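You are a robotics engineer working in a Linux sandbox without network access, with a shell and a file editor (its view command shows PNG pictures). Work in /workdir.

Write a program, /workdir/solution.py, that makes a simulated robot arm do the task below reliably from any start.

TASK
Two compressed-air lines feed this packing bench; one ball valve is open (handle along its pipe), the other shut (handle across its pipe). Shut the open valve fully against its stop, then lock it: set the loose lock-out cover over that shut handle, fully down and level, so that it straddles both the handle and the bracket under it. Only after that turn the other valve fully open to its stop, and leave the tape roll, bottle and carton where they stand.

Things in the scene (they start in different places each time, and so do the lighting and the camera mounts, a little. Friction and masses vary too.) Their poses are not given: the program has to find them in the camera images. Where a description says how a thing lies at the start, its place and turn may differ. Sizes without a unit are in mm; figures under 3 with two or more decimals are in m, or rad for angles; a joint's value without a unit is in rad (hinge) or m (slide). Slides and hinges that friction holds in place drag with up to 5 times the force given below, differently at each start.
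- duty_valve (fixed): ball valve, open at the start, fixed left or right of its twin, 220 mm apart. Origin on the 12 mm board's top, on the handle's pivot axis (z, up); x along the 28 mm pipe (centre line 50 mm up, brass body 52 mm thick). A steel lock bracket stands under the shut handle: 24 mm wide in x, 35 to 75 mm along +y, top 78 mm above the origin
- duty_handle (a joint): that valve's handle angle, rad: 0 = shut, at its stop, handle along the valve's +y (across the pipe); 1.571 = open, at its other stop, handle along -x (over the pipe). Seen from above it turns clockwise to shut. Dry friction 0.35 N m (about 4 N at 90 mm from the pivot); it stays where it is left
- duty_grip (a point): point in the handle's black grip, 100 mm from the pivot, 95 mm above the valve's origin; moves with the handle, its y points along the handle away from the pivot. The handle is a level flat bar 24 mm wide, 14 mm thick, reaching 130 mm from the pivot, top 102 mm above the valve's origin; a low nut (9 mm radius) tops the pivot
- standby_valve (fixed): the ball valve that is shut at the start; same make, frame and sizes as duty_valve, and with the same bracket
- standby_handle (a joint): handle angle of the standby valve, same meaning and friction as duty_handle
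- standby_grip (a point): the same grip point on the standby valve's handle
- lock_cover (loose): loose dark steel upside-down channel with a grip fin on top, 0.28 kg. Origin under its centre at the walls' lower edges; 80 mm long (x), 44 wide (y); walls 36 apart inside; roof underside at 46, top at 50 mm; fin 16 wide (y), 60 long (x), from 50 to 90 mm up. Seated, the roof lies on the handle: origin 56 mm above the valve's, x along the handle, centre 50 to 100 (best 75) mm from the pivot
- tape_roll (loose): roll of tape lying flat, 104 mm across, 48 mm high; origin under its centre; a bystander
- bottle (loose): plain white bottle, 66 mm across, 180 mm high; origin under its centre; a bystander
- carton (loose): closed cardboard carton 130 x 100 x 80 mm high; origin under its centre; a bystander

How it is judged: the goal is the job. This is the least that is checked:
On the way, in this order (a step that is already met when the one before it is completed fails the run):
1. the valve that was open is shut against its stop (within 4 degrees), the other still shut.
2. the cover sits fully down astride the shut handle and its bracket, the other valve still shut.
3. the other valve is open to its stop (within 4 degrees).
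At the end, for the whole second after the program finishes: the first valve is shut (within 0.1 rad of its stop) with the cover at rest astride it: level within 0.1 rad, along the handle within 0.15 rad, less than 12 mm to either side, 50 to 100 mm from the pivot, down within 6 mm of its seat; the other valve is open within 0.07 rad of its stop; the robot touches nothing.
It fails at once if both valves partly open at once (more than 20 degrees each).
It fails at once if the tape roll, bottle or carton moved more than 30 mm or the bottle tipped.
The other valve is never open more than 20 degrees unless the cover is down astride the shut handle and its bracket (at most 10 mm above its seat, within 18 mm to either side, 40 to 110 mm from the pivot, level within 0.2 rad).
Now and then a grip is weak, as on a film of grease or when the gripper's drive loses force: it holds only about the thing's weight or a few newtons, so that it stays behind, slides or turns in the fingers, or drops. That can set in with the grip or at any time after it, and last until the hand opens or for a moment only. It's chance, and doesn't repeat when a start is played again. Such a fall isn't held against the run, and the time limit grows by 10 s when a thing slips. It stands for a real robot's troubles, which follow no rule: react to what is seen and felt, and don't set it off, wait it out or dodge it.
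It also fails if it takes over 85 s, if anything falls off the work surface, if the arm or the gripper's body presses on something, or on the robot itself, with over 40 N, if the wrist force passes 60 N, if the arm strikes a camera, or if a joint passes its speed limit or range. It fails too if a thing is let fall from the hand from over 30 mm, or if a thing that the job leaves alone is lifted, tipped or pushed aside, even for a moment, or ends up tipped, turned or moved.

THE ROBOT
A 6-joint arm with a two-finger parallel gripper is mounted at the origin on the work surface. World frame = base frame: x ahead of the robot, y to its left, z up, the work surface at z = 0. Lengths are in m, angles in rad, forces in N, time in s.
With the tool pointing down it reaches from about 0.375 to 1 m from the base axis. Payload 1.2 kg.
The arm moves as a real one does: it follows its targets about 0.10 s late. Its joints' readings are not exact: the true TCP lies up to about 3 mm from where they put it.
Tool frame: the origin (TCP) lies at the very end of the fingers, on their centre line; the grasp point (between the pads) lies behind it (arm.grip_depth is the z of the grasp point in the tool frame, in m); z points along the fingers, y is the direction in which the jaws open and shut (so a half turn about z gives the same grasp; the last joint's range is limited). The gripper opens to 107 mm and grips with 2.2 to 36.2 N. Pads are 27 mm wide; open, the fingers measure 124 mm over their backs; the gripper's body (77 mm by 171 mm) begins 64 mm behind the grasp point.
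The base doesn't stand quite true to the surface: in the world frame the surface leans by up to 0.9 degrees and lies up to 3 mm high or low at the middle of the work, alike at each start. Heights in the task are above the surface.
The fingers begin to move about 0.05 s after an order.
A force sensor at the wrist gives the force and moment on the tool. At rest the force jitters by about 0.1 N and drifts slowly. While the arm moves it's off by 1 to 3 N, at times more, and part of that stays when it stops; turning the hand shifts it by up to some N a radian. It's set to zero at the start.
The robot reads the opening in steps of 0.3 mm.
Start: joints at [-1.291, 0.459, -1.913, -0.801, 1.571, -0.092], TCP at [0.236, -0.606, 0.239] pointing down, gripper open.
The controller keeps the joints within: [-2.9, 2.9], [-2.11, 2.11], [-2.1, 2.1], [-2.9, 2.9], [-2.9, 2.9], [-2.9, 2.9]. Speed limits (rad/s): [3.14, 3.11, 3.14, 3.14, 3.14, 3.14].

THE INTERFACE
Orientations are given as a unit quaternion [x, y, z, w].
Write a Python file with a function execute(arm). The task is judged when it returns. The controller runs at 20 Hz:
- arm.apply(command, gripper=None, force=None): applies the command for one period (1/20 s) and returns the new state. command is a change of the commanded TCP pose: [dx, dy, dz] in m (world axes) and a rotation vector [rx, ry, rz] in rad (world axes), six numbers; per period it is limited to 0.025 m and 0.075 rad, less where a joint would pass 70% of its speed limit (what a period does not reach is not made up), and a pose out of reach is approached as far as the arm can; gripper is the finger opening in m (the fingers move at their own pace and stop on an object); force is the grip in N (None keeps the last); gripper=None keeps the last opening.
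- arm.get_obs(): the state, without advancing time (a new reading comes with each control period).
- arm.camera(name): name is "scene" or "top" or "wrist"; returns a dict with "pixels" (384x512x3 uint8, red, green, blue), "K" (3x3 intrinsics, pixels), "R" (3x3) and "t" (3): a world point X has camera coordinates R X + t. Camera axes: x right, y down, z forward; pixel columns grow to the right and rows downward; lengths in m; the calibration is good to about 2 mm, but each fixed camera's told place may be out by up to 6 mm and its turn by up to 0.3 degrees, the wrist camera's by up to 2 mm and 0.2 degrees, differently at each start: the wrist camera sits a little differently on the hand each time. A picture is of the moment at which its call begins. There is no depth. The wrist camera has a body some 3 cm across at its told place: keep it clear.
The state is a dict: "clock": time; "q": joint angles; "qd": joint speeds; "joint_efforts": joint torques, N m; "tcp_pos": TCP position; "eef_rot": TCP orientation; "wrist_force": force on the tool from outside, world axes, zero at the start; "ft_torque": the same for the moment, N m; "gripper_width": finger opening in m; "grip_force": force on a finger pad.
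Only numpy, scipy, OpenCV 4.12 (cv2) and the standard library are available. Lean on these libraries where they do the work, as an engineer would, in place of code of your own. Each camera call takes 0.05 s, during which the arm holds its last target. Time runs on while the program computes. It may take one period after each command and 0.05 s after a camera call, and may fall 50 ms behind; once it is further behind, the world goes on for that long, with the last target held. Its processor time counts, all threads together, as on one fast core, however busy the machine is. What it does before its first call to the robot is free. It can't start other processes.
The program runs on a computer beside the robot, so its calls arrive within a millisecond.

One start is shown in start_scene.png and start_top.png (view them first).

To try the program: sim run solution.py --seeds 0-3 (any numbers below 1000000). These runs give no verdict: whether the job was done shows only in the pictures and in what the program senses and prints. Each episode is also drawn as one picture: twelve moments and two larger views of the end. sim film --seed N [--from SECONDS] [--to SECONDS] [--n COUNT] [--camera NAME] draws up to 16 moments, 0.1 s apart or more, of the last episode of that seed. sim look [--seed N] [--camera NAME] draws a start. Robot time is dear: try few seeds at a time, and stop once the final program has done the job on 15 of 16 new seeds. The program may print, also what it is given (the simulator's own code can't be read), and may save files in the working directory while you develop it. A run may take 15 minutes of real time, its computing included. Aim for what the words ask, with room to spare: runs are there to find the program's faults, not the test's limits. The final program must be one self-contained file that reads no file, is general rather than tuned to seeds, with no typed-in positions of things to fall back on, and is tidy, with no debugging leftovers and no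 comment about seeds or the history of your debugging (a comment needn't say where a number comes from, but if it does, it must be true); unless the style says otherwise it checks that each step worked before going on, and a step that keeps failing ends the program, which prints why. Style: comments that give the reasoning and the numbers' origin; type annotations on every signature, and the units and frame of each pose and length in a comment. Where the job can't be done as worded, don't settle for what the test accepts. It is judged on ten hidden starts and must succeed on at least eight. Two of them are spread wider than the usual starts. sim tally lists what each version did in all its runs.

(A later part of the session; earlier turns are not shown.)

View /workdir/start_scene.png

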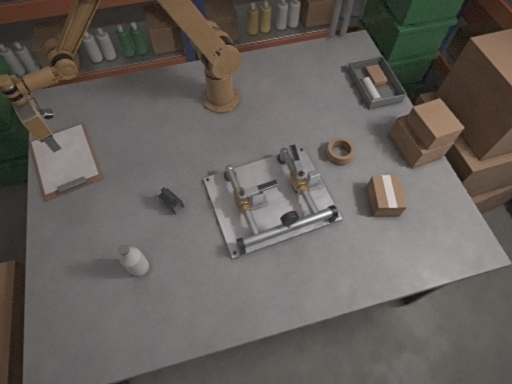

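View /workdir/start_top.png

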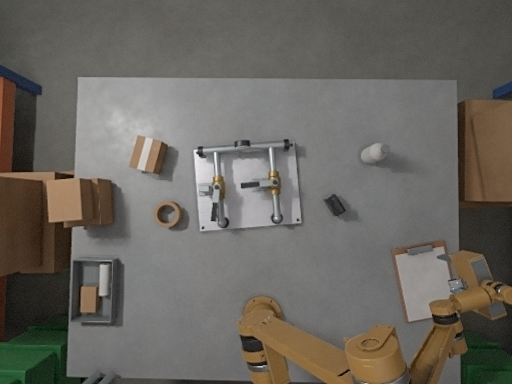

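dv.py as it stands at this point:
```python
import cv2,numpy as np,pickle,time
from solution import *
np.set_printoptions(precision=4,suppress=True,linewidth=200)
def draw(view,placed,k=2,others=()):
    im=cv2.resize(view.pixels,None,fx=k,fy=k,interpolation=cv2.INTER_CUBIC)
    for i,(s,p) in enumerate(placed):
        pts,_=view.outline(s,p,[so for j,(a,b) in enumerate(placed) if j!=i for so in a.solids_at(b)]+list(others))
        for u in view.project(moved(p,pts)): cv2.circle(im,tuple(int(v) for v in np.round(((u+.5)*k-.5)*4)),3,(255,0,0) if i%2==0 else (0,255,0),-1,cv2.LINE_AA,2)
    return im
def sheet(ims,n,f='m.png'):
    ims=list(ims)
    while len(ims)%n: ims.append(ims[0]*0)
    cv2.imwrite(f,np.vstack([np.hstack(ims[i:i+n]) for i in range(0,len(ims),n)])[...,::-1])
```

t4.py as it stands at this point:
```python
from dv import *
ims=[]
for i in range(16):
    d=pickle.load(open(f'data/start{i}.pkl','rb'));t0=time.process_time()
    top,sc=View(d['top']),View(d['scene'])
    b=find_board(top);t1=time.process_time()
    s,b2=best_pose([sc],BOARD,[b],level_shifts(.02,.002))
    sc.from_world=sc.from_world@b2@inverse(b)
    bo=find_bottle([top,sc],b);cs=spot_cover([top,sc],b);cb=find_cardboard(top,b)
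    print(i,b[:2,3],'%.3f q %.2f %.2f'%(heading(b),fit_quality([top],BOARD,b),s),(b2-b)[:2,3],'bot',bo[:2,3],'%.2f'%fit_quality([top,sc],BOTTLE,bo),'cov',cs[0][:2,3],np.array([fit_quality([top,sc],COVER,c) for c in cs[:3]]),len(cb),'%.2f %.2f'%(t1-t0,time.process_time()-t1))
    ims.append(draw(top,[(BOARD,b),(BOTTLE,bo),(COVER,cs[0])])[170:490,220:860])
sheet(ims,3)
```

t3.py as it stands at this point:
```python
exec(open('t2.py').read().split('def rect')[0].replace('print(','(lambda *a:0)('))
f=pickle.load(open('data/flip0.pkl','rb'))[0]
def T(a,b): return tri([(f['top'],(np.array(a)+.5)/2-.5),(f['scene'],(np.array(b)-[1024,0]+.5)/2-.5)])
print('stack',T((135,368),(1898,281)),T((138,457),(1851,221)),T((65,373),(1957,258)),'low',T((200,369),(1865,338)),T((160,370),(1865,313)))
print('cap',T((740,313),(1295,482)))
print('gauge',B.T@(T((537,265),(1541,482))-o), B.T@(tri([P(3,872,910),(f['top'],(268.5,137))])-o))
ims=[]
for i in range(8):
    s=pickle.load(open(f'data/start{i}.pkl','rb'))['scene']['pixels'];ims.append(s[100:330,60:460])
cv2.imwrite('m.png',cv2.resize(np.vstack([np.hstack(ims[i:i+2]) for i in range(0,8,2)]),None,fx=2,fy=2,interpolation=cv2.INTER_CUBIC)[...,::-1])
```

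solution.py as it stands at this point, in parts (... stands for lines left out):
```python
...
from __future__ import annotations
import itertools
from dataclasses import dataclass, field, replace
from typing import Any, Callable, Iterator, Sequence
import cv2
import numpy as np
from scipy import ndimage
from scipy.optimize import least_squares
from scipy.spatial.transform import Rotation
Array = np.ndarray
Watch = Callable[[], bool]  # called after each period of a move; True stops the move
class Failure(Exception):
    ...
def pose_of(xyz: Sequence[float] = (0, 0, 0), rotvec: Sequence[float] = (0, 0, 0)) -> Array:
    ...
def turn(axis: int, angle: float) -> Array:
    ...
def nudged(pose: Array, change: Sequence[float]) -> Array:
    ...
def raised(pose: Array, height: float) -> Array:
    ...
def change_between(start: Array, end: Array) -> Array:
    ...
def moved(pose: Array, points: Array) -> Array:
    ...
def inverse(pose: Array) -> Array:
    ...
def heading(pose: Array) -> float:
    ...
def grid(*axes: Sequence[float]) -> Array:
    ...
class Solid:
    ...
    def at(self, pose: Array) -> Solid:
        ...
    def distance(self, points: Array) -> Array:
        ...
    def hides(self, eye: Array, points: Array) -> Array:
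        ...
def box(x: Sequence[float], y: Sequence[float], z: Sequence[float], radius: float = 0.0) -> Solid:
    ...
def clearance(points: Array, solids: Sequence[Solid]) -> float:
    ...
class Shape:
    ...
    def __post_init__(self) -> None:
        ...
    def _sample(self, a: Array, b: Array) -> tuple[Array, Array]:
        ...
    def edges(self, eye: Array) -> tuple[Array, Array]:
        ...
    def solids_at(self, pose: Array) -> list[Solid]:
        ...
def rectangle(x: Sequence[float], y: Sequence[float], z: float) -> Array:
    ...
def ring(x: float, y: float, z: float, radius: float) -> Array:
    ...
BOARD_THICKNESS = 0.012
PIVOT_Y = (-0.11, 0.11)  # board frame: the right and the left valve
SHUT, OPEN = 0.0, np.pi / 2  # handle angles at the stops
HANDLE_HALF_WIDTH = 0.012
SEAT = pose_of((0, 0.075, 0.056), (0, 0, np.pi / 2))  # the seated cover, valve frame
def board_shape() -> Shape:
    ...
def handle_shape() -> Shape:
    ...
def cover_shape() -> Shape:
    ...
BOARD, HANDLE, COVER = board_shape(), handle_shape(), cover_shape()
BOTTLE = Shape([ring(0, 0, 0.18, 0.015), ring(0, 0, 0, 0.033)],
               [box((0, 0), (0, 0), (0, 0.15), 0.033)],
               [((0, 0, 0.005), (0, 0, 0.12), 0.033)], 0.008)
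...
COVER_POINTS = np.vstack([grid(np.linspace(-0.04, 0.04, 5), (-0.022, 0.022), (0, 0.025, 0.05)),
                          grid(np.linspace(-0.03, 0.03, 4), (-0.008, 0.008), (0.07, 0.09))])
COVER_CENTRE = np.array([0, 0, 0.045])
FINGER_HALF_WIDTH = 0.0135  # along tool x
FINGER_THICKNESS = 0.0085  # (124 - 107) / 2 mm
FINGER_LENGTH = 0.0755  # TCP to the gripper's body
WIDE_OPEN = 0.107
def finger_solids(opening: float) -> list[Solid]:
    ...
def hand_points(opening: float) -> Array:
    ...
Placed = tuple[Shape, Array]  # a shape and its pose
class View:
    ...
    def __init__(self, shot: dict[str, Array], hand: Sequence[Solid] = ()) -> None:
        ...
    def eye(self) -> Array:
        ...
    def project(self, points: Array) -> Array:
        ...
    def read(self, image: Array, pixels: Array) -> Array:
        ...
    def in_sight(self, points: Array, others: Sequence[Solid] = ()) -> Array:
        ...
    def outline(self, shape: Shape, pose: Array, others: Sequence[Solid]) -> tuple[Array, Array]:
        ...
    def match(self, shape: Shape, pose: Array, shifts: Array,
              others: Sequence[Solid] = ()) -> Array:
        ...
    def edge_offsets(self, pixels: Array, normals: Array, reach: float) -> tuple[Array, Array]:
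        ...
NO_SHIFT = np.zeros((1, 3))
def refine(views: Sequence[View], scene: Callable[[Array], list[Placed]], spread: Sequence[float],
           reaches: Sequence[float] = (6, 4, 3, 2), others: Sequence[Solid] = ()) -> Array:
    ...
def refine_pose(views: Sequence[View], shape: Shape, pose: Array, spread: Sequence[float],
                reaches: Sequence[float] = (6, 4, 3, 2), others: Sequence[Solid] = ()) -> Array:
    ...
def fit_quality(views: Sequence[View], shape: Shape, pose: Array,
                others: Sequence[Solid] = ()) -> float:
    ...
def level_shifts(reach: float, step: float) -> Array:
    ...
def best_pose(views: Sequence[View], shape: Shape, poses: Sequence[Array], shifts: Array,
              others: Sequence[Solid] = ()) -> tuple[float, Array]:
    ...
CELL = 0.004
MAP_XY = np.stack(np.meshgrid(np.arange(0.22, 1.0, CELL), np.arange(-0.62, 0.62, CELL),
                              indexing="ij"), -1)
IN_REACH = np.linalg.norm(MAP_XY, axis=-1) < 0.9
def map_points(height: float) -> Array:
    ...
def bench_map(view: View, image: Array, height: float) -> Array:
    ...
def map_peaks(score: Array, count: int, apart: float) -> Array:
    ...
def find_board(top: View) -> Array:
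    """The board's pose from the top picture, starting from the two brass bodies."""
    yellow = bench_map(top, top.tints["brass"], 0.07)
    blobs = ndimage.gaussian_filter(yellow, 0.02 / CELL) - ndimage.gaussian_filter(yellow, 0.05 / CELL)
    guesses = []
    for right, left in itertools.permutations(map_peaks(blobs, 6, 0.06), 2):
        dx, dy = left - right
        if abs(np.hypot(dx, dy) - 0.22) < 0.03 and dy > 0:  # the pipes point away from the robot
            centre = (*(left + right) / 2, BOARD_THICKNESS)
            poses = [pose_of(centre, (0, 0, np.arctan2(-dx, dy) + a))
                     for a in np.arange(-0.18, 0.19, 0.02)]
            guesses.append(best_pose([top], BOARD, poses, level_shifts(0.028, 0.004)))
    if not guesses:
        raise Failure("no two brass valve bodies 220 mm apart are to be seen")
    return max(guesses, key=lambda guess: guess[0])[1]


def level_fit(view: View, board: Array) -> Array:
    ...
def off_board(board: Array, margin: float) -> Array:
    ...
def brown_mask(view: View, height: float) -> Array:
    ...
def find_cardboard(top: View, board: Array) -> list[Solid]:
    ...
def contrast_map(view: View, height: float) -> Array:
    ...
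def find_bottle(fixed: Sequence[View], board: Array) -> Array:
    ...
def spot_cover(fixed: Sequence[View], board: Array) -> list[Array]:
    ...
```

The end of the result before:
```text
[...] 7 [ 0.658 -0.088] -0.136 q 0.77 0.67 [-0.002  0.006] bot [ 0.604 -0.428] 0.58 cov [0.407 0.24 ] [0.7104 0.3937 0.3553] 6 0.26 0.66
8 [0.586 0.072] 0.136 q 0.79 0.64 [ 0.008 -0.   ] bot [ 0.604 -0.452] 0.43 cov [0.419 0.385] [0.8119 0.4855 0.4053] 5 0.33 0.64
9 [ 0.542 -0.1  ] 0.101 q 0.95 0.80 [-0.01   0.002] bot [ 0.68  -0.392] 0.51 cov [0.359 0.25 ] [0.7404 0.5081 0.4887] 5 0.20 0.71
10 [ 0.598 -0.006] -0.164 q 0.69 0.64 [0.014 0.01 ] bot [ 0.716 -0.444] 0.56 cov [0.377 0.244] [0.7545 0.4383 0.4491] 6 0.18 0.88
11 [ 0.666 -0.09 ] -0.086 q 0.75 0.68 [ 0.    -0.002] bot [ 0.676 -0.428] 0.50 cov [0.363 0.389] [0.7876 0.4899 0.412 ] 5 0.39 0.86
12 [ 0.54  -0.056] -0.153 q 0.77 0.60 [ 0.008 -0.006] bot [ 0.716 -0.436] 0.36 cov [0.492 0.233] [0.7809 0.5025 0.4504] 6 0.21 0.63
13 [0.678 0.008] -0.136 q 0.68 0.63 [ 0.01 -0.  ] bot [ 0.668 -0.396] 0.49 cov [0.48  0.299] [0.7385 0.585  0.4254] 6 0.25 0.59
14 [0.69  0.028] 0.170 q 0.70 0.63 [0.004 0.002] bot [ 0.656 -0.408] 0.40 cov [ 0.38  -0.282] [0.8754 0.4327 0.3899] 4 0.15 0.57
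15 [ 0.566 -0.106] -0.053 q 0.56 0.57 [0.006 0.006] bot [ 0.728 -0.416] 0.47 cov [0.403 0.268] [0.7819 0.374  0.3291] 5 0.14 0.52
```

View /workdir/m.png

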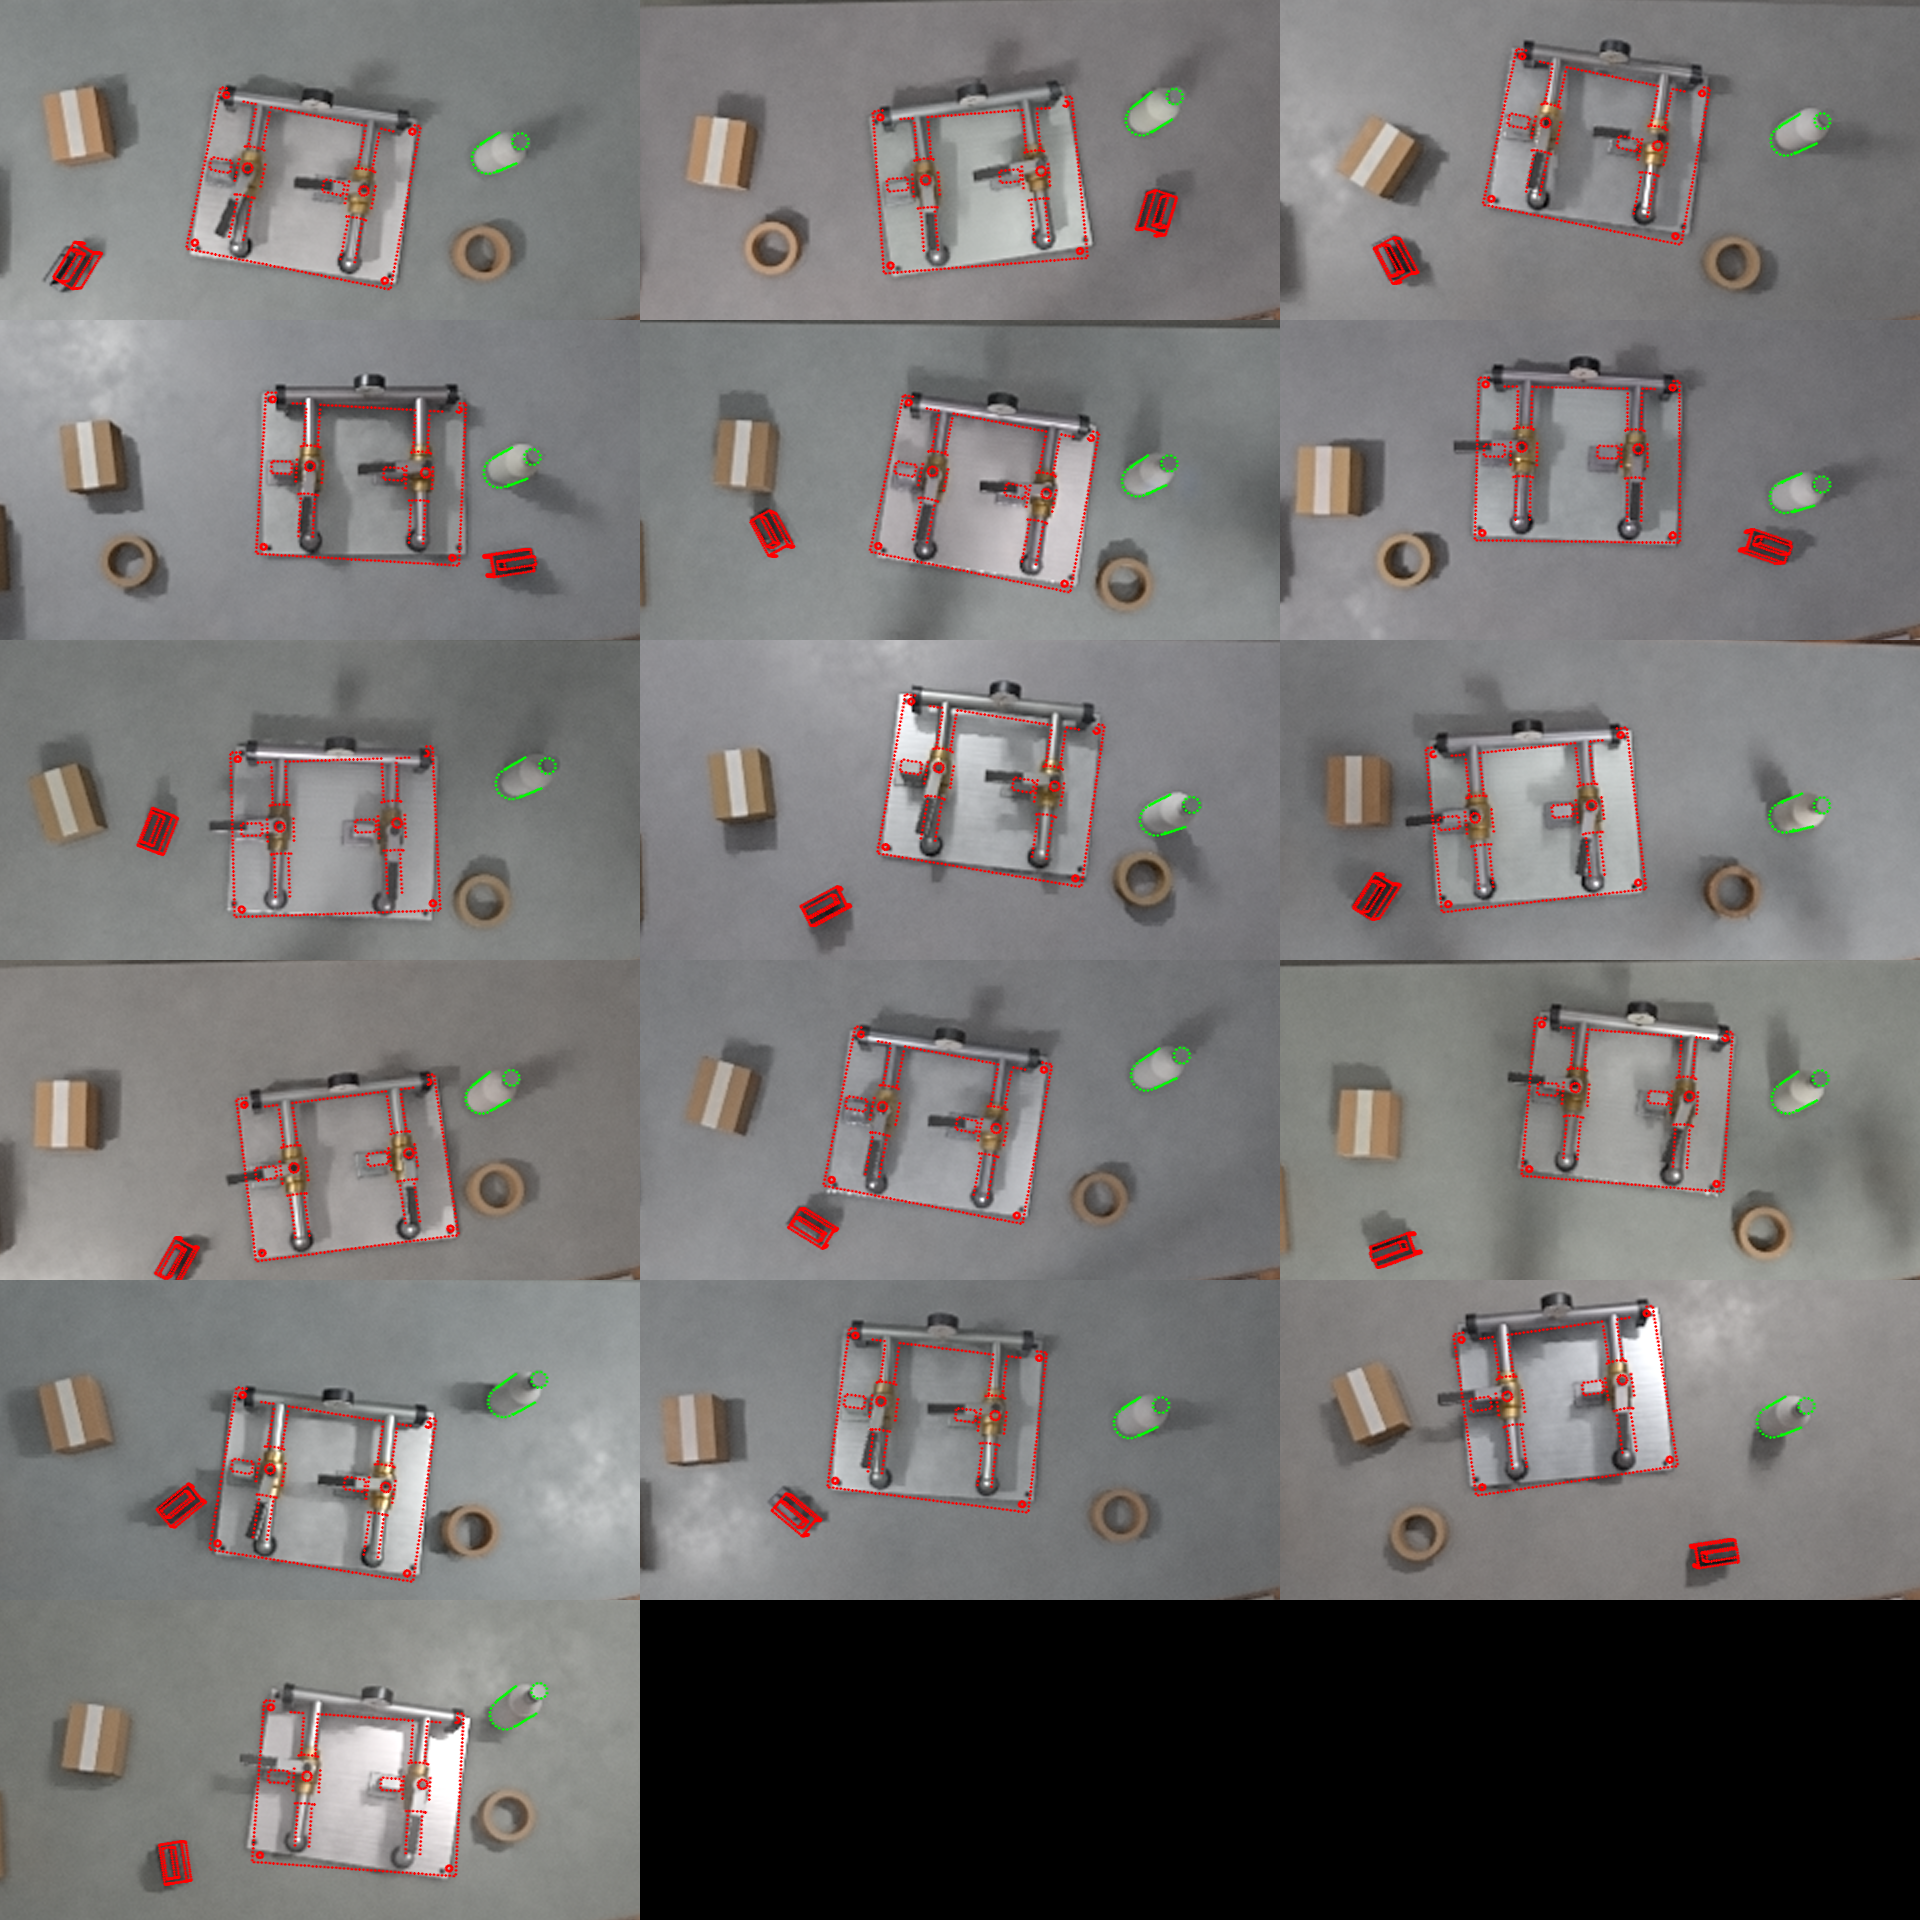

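```bash
cd /workdir; cat > t5.py <<'E'
from dv import *
def wv(x):
    o=x['o'];T=pose_of(o['tcp_pos'],Rotation.from_quat(o['eef_rot']).as_rotvec())
    return View(x['wrist'],[s.at(T) for s in finger_solids(o['gripper_width'])])
d=pickle.load(open('data/close0.pkl','rb'))
V=[wv(x) for x in d[:4]]
b=pose_of((.5732,-.0206,.012),(0,0,-.1348))
def sc(x):
    B=nudged(b,x[:6]);return [(BOARD,B)]+[(HANDLE,B@pose_of((0,y,0),(0,0,a+da))) for y,a,da in zip(PIVOT_Y,(0.04,1.3),x[6:])]
x=refine(V,sc,(.005,.005,.005,.01,.01,.03,.05,.05));print(x,fit_quality(V,BOARD,sc(x)[0][1]))
sheet([draw(v,sc(x)) for v in V],2)
s=pickle.load(open('data/start0.pkl','rb'))
sheet([draw(View(s['top']),sc(x),5)[550:1200,950:1700],draw(View(s['scene']),sc(x),5)[700:1350,900:1650]],2,'m2.png')
E
OMP_NUM_THREADS=1 python3 t5.py
```

View /workdir/m.png

View /workdir/m2.png

```text
[ 0.0017  0.0005  0.0054 -0.001  -0.0179 -0.004   0.0114  0.007 ] 1.0585295695153083
```

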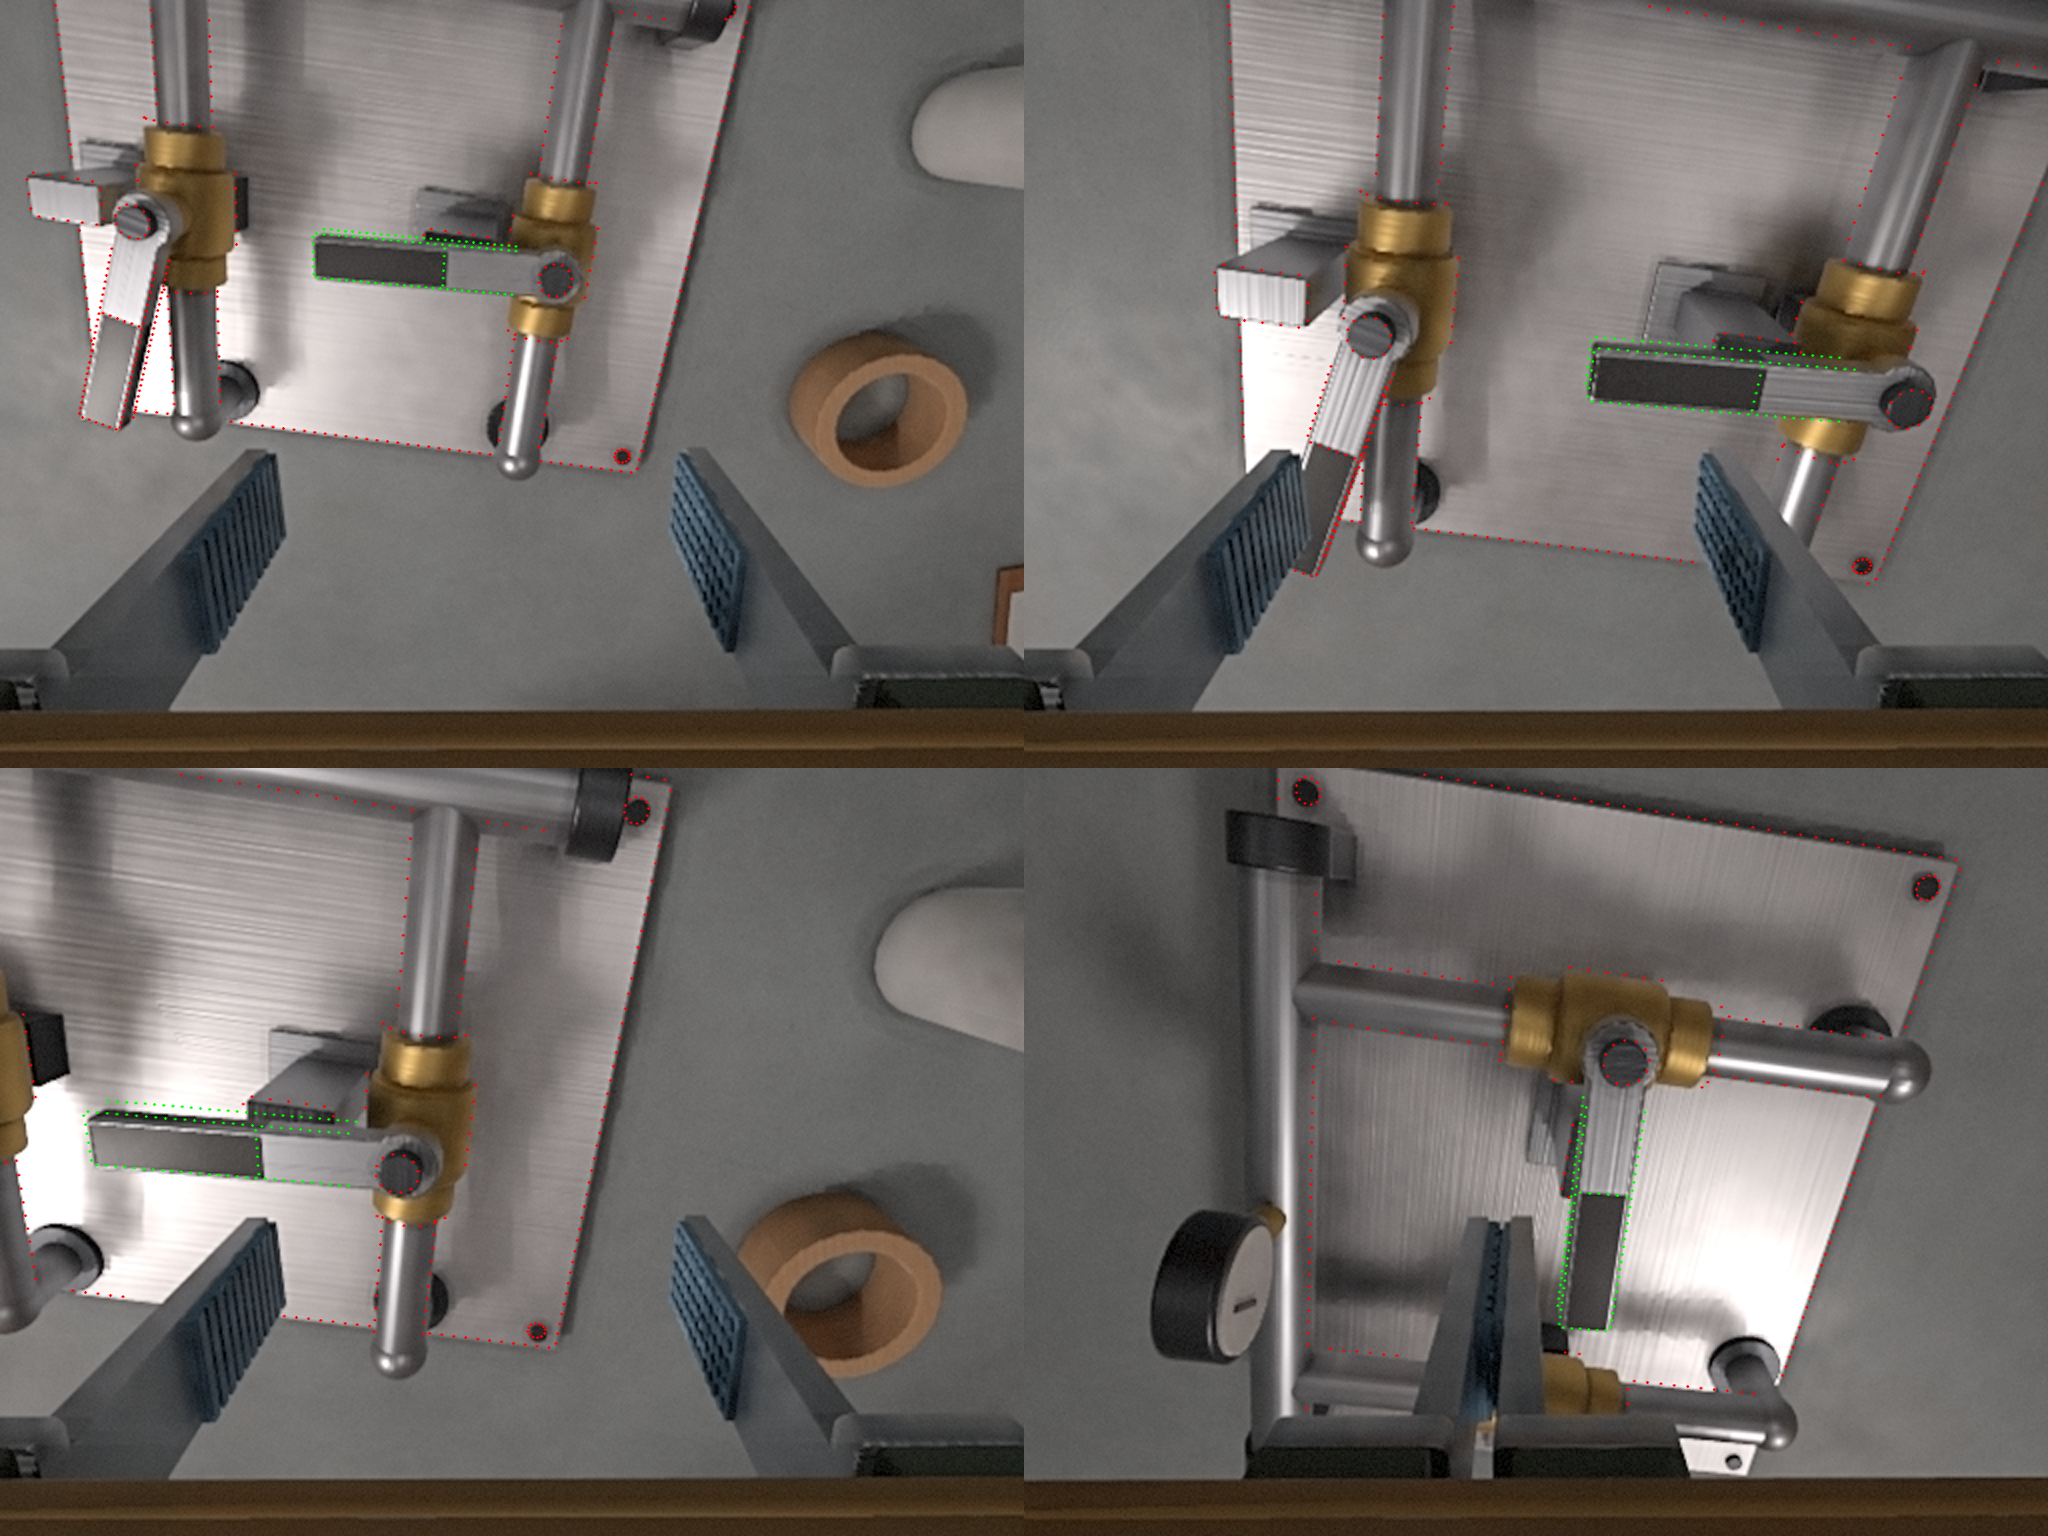

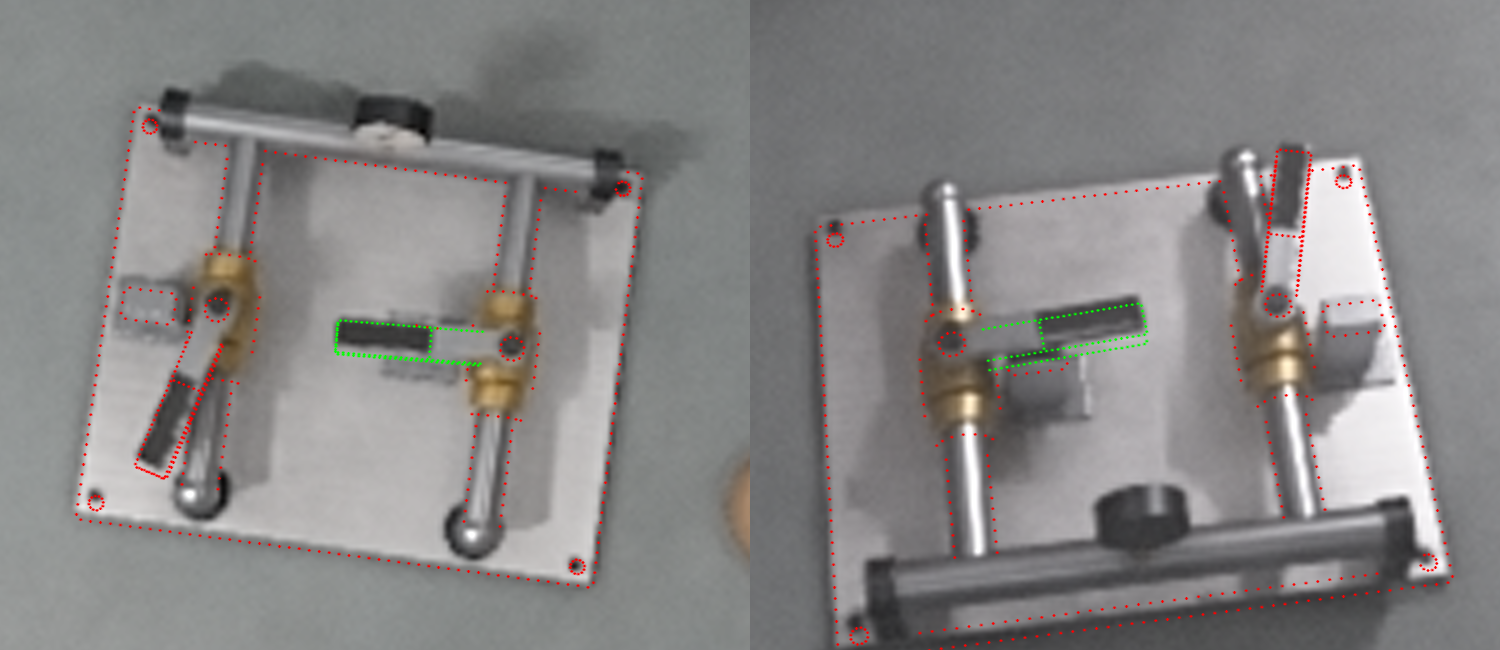

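```bash
cd /workdir; sed -i 's/np.arange(-0.18, 0.19, 0.02)/np.arange(-0.36, 0.37, 0.02)/' solution.py; cat > dims.py <<'E'
from dv import *
def shapes(p):
    bx,by,ox,oy,oz,mx,mr,cx,cr,nz,nr,pr,g0,hw,hl,hb,br=p
    lines=[rectangle((-bx,bx),(-by,by),0)]+[ring(x,y,oz,.0055) for x in(-ox,ox) for y in(-oy,oy)]
    tubes=[((mx,-.155,.05),(mx,.155,.05),mr)];arch=np.linspace(.2,np.pi-.2,8)
    for y in PIVOT_Y:
        lines+=[ring(0,y,nz,nr),rectangle((-.012,.012),(y+.035,y+.075),.078)]+[np.c_[np.full(8,x),y+cr*np.cos(arch),.05+cr*np.sin(arch)] for x in(-cx,cx)]
        tubes+=[((-.135,y,.05),(-.052,y,.05),pr),((.052,y,.05),(.13,y,.05),pr),((-.022,y,.05),(.022,y,.05),br)]
    B=Shape(lines,BOARD.solids[:1]+BOARD.solids[2:],tubes,.004)
    l=[np.array([(-hw,.02,z),(-hw,hl,z),(hw,hl,z),(hw,.02,z)]) for z in(hb,.102)]+[np.array([(-hw,g0,.102),(hw,g0,.102)])]
    return B,Shape(l,[box((-hw,hw),(0,hl),(hb,.102))],[],.003)
names='bx,by,ox,oy,oz,mx,mr,cx,cr,nz,nr,pr,g0,hw,hl,hb,br'.split(',')
p0=np.array([.17,.21,.155,.195,.003,.162,.018,.046,.02,.111,.009,.014,.06,.012,.13,.089,.026])
def calib(sets):
    p=p0.copy()
    for it in range(3):
        fits=[]
        B,H=shapes(p)
        for V,b,an in sets:
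            def sc(x):
                P=nudged(b,x[:6]);return [(B,P)]+[(H,P@pose_of((0,y,0),(0,0,a+da))) for y,a,da in zip(PIVOT_Y,an,x[6:])]
            x=refine(V,sc,(.005,.005,.005,.01,.01,.03,.05,.05));fits.append([q for _,q in sc(x)]);print(x)
        for k in range(len(p)):
            ds=np.arange(-6,7)*(.0005 if k!=5 else .0015);sc_=[]
            for d in ds:
                q=p.copy();q[k]+=d;B,H=shapes(q);t=0
                for (V,_,_),f in zip(sets,fits):
                    for v in V:
                        for s,P in zip((B,H,H),f):
                            if (s is H)!=(k in(12,13,14,15)): continue
                            pts,n=v.outline(s,P,[])
                            if len(pts)==0: continue
                            px=v.project(moved(P,pts))[None]
                            g=np.abs(v.read(v.slope[0],px)*n[:,0]+v.read(v.slope[1],px)*n[:,1]);t+=(np.tanh(g/.1)-.25).sum()
                sc_.append(t)
            p[k]+=ds[np.argmax(sc_)]
        print(dict(zip(names,np.round(p*1000,1).tolist())))
if __name__=='__main__':
    def wv(x):
        o=x['o'];T=pose_of(o['tcp_pos'],Rotation.from_quat(o['eef_rot']).as_rotvec())
        return View(x['wrist'],[s.at(T) for s in finger_solids(o['gripper_width'])])
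    d=pickle.load(open('data/close0.pkl','rb'))+pickle.load(open('data/flip0.pkl','rb'))
    calib([([wv(x) for x in d[:4]+d[6:]],pose_of((.5742,-.0206,.014),(0,0,-.138)),(.05,1.3))])
E
OMP_NUM_THREADS=1 python3 dims.py;  OMP_NUM_THREADS=1 python3 t4.py | cut -c1-70
```

```text
[ 0.0018 -0.0002  0.0034 -0.0018 -0.0104 -0.0007  0.0158  0.0144]
{'bx': 168.0, 'by': 209.0, 'ox': 153.5, 'oy': 195.5, 'oz': 4.5, 'mx': 153.0, 'mr': 17.0, 'cx': 46.5, 'cr': 20.0, 'nz': 111.5, 'nr': 12.0, 'pr': 14.0, 'g0': 59.0, 'hw': 11.0, 'hl': 130.0, 'hb': 92.0, 'br': 25.5}
[ 0.0017 -0.0003  0.004  -0.0019 -0.01    0.0014  0.0144  0.0237]
{'bx': 168.0, 'by': 208.5, 'ox': 153.5, 'oy': 195.0, 'oz': 5.0, 'mx': 147.0, 'mr': 16.5, 'cx': 45.5, 'cr': 21.0, 'nz': 108.5, 'nr': 12.0, 'pr': 14.0, 'g0': 58.5, 'hw': 11.5, 'hl': 130.0, 'hb': 93.0, 'br': 26.0}
[ 0.0019 -0.0004  0.0044 -0.0037 -0.0122  0.0017  0.0168  0.0236]
{'bx': 168.5, 'by': 208.5, 'ox': 153.0, 'oy': 194.0, 'oz': 6.0, 'mx': 147.0, 'mr': 16.0, 'cx': 45.5, 'cr': 20.5, 'nz': 107.5, 'nr': 12.0, 'pr': 14.0, 'g0': 58.5, 'hw': 11.5, 'hl': 130.0, 'hb': 92.5, 'br': 26.0}
0 [ 0.578 -0.02 ] -0.144 q 1.09 0.89 [-0.014 -0.   ] bot [ 0.632 -0.40
1 [ 0.586 -0.08 ] 0.136 q 1.00 0.90 [ 0.006 -0.012] bot [ 0.708 -0.432
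2 [ 0.676 -0.052] -0.127 q 0.97 0.86 [-0.006  0.008] bot [ 0.696 -0.45
3 [ 0.628 -0.114] 0.025 q 1.02 0.91 [0.    0.006] bot [ 0.644 -0.408] 
4 [ 0.62  -0.084] -0.127 q 0.98 0.87 [-0.01  -0.004] bot [ 0.648 -0.40
5 [ 0.664 -0.008] -0.067 q 1.03 1.00 [-0.002 -0.004] bot [ 0.58  -0.44
6 [ 0.568 -0.078] -0.037 q 0.99 0.89 [0.002 0.002] bot [ 0.68 -0.46] 0
7 [ 0.666 -0.088] -0.076 q 1.05 0.88 [-0.01   0.006] bot [ 0.608 -0.43
8 [0.59  0.072] 0.076 q 1.06 0.87 [0.006 0.002] bot [ 0.604 -0.456] 0.
9 [ 0.542 -0.1  ] 0.081 q 1.06 0.89 [-0.012  0.002] bot [ 0.68  -0.392
10 [ 0.598 -0.006] -0.104 q 0.93 0.83 [0.004 0.006] bot [ 0.716 -0.444
11 [ 0.67 -0.09] -0.146 q 1.00 0.95 [-0.002 -0.002] bot [ 0.676 -0.428
12 [ 0.54 -0.06] -0.093 q 1.03 0.85 [ 0.006 -0.004] bot [ 0.716 -0.44 
13 [0.686 0.008] -0.076 q 0.99 0.98 [-0.01  -0.004] bot [ 0.668 -0.4  
14 [0.694 0.032] 0.110 q 0.93 0.84 [ 0. -0.] bot [ 0.656 -0.408] 0.44 
15 [ 0.574 -0.106] -0.133 q 0.86 0.87 [ 0. -0.] bot [ 0.728 -0.412] 0.
```

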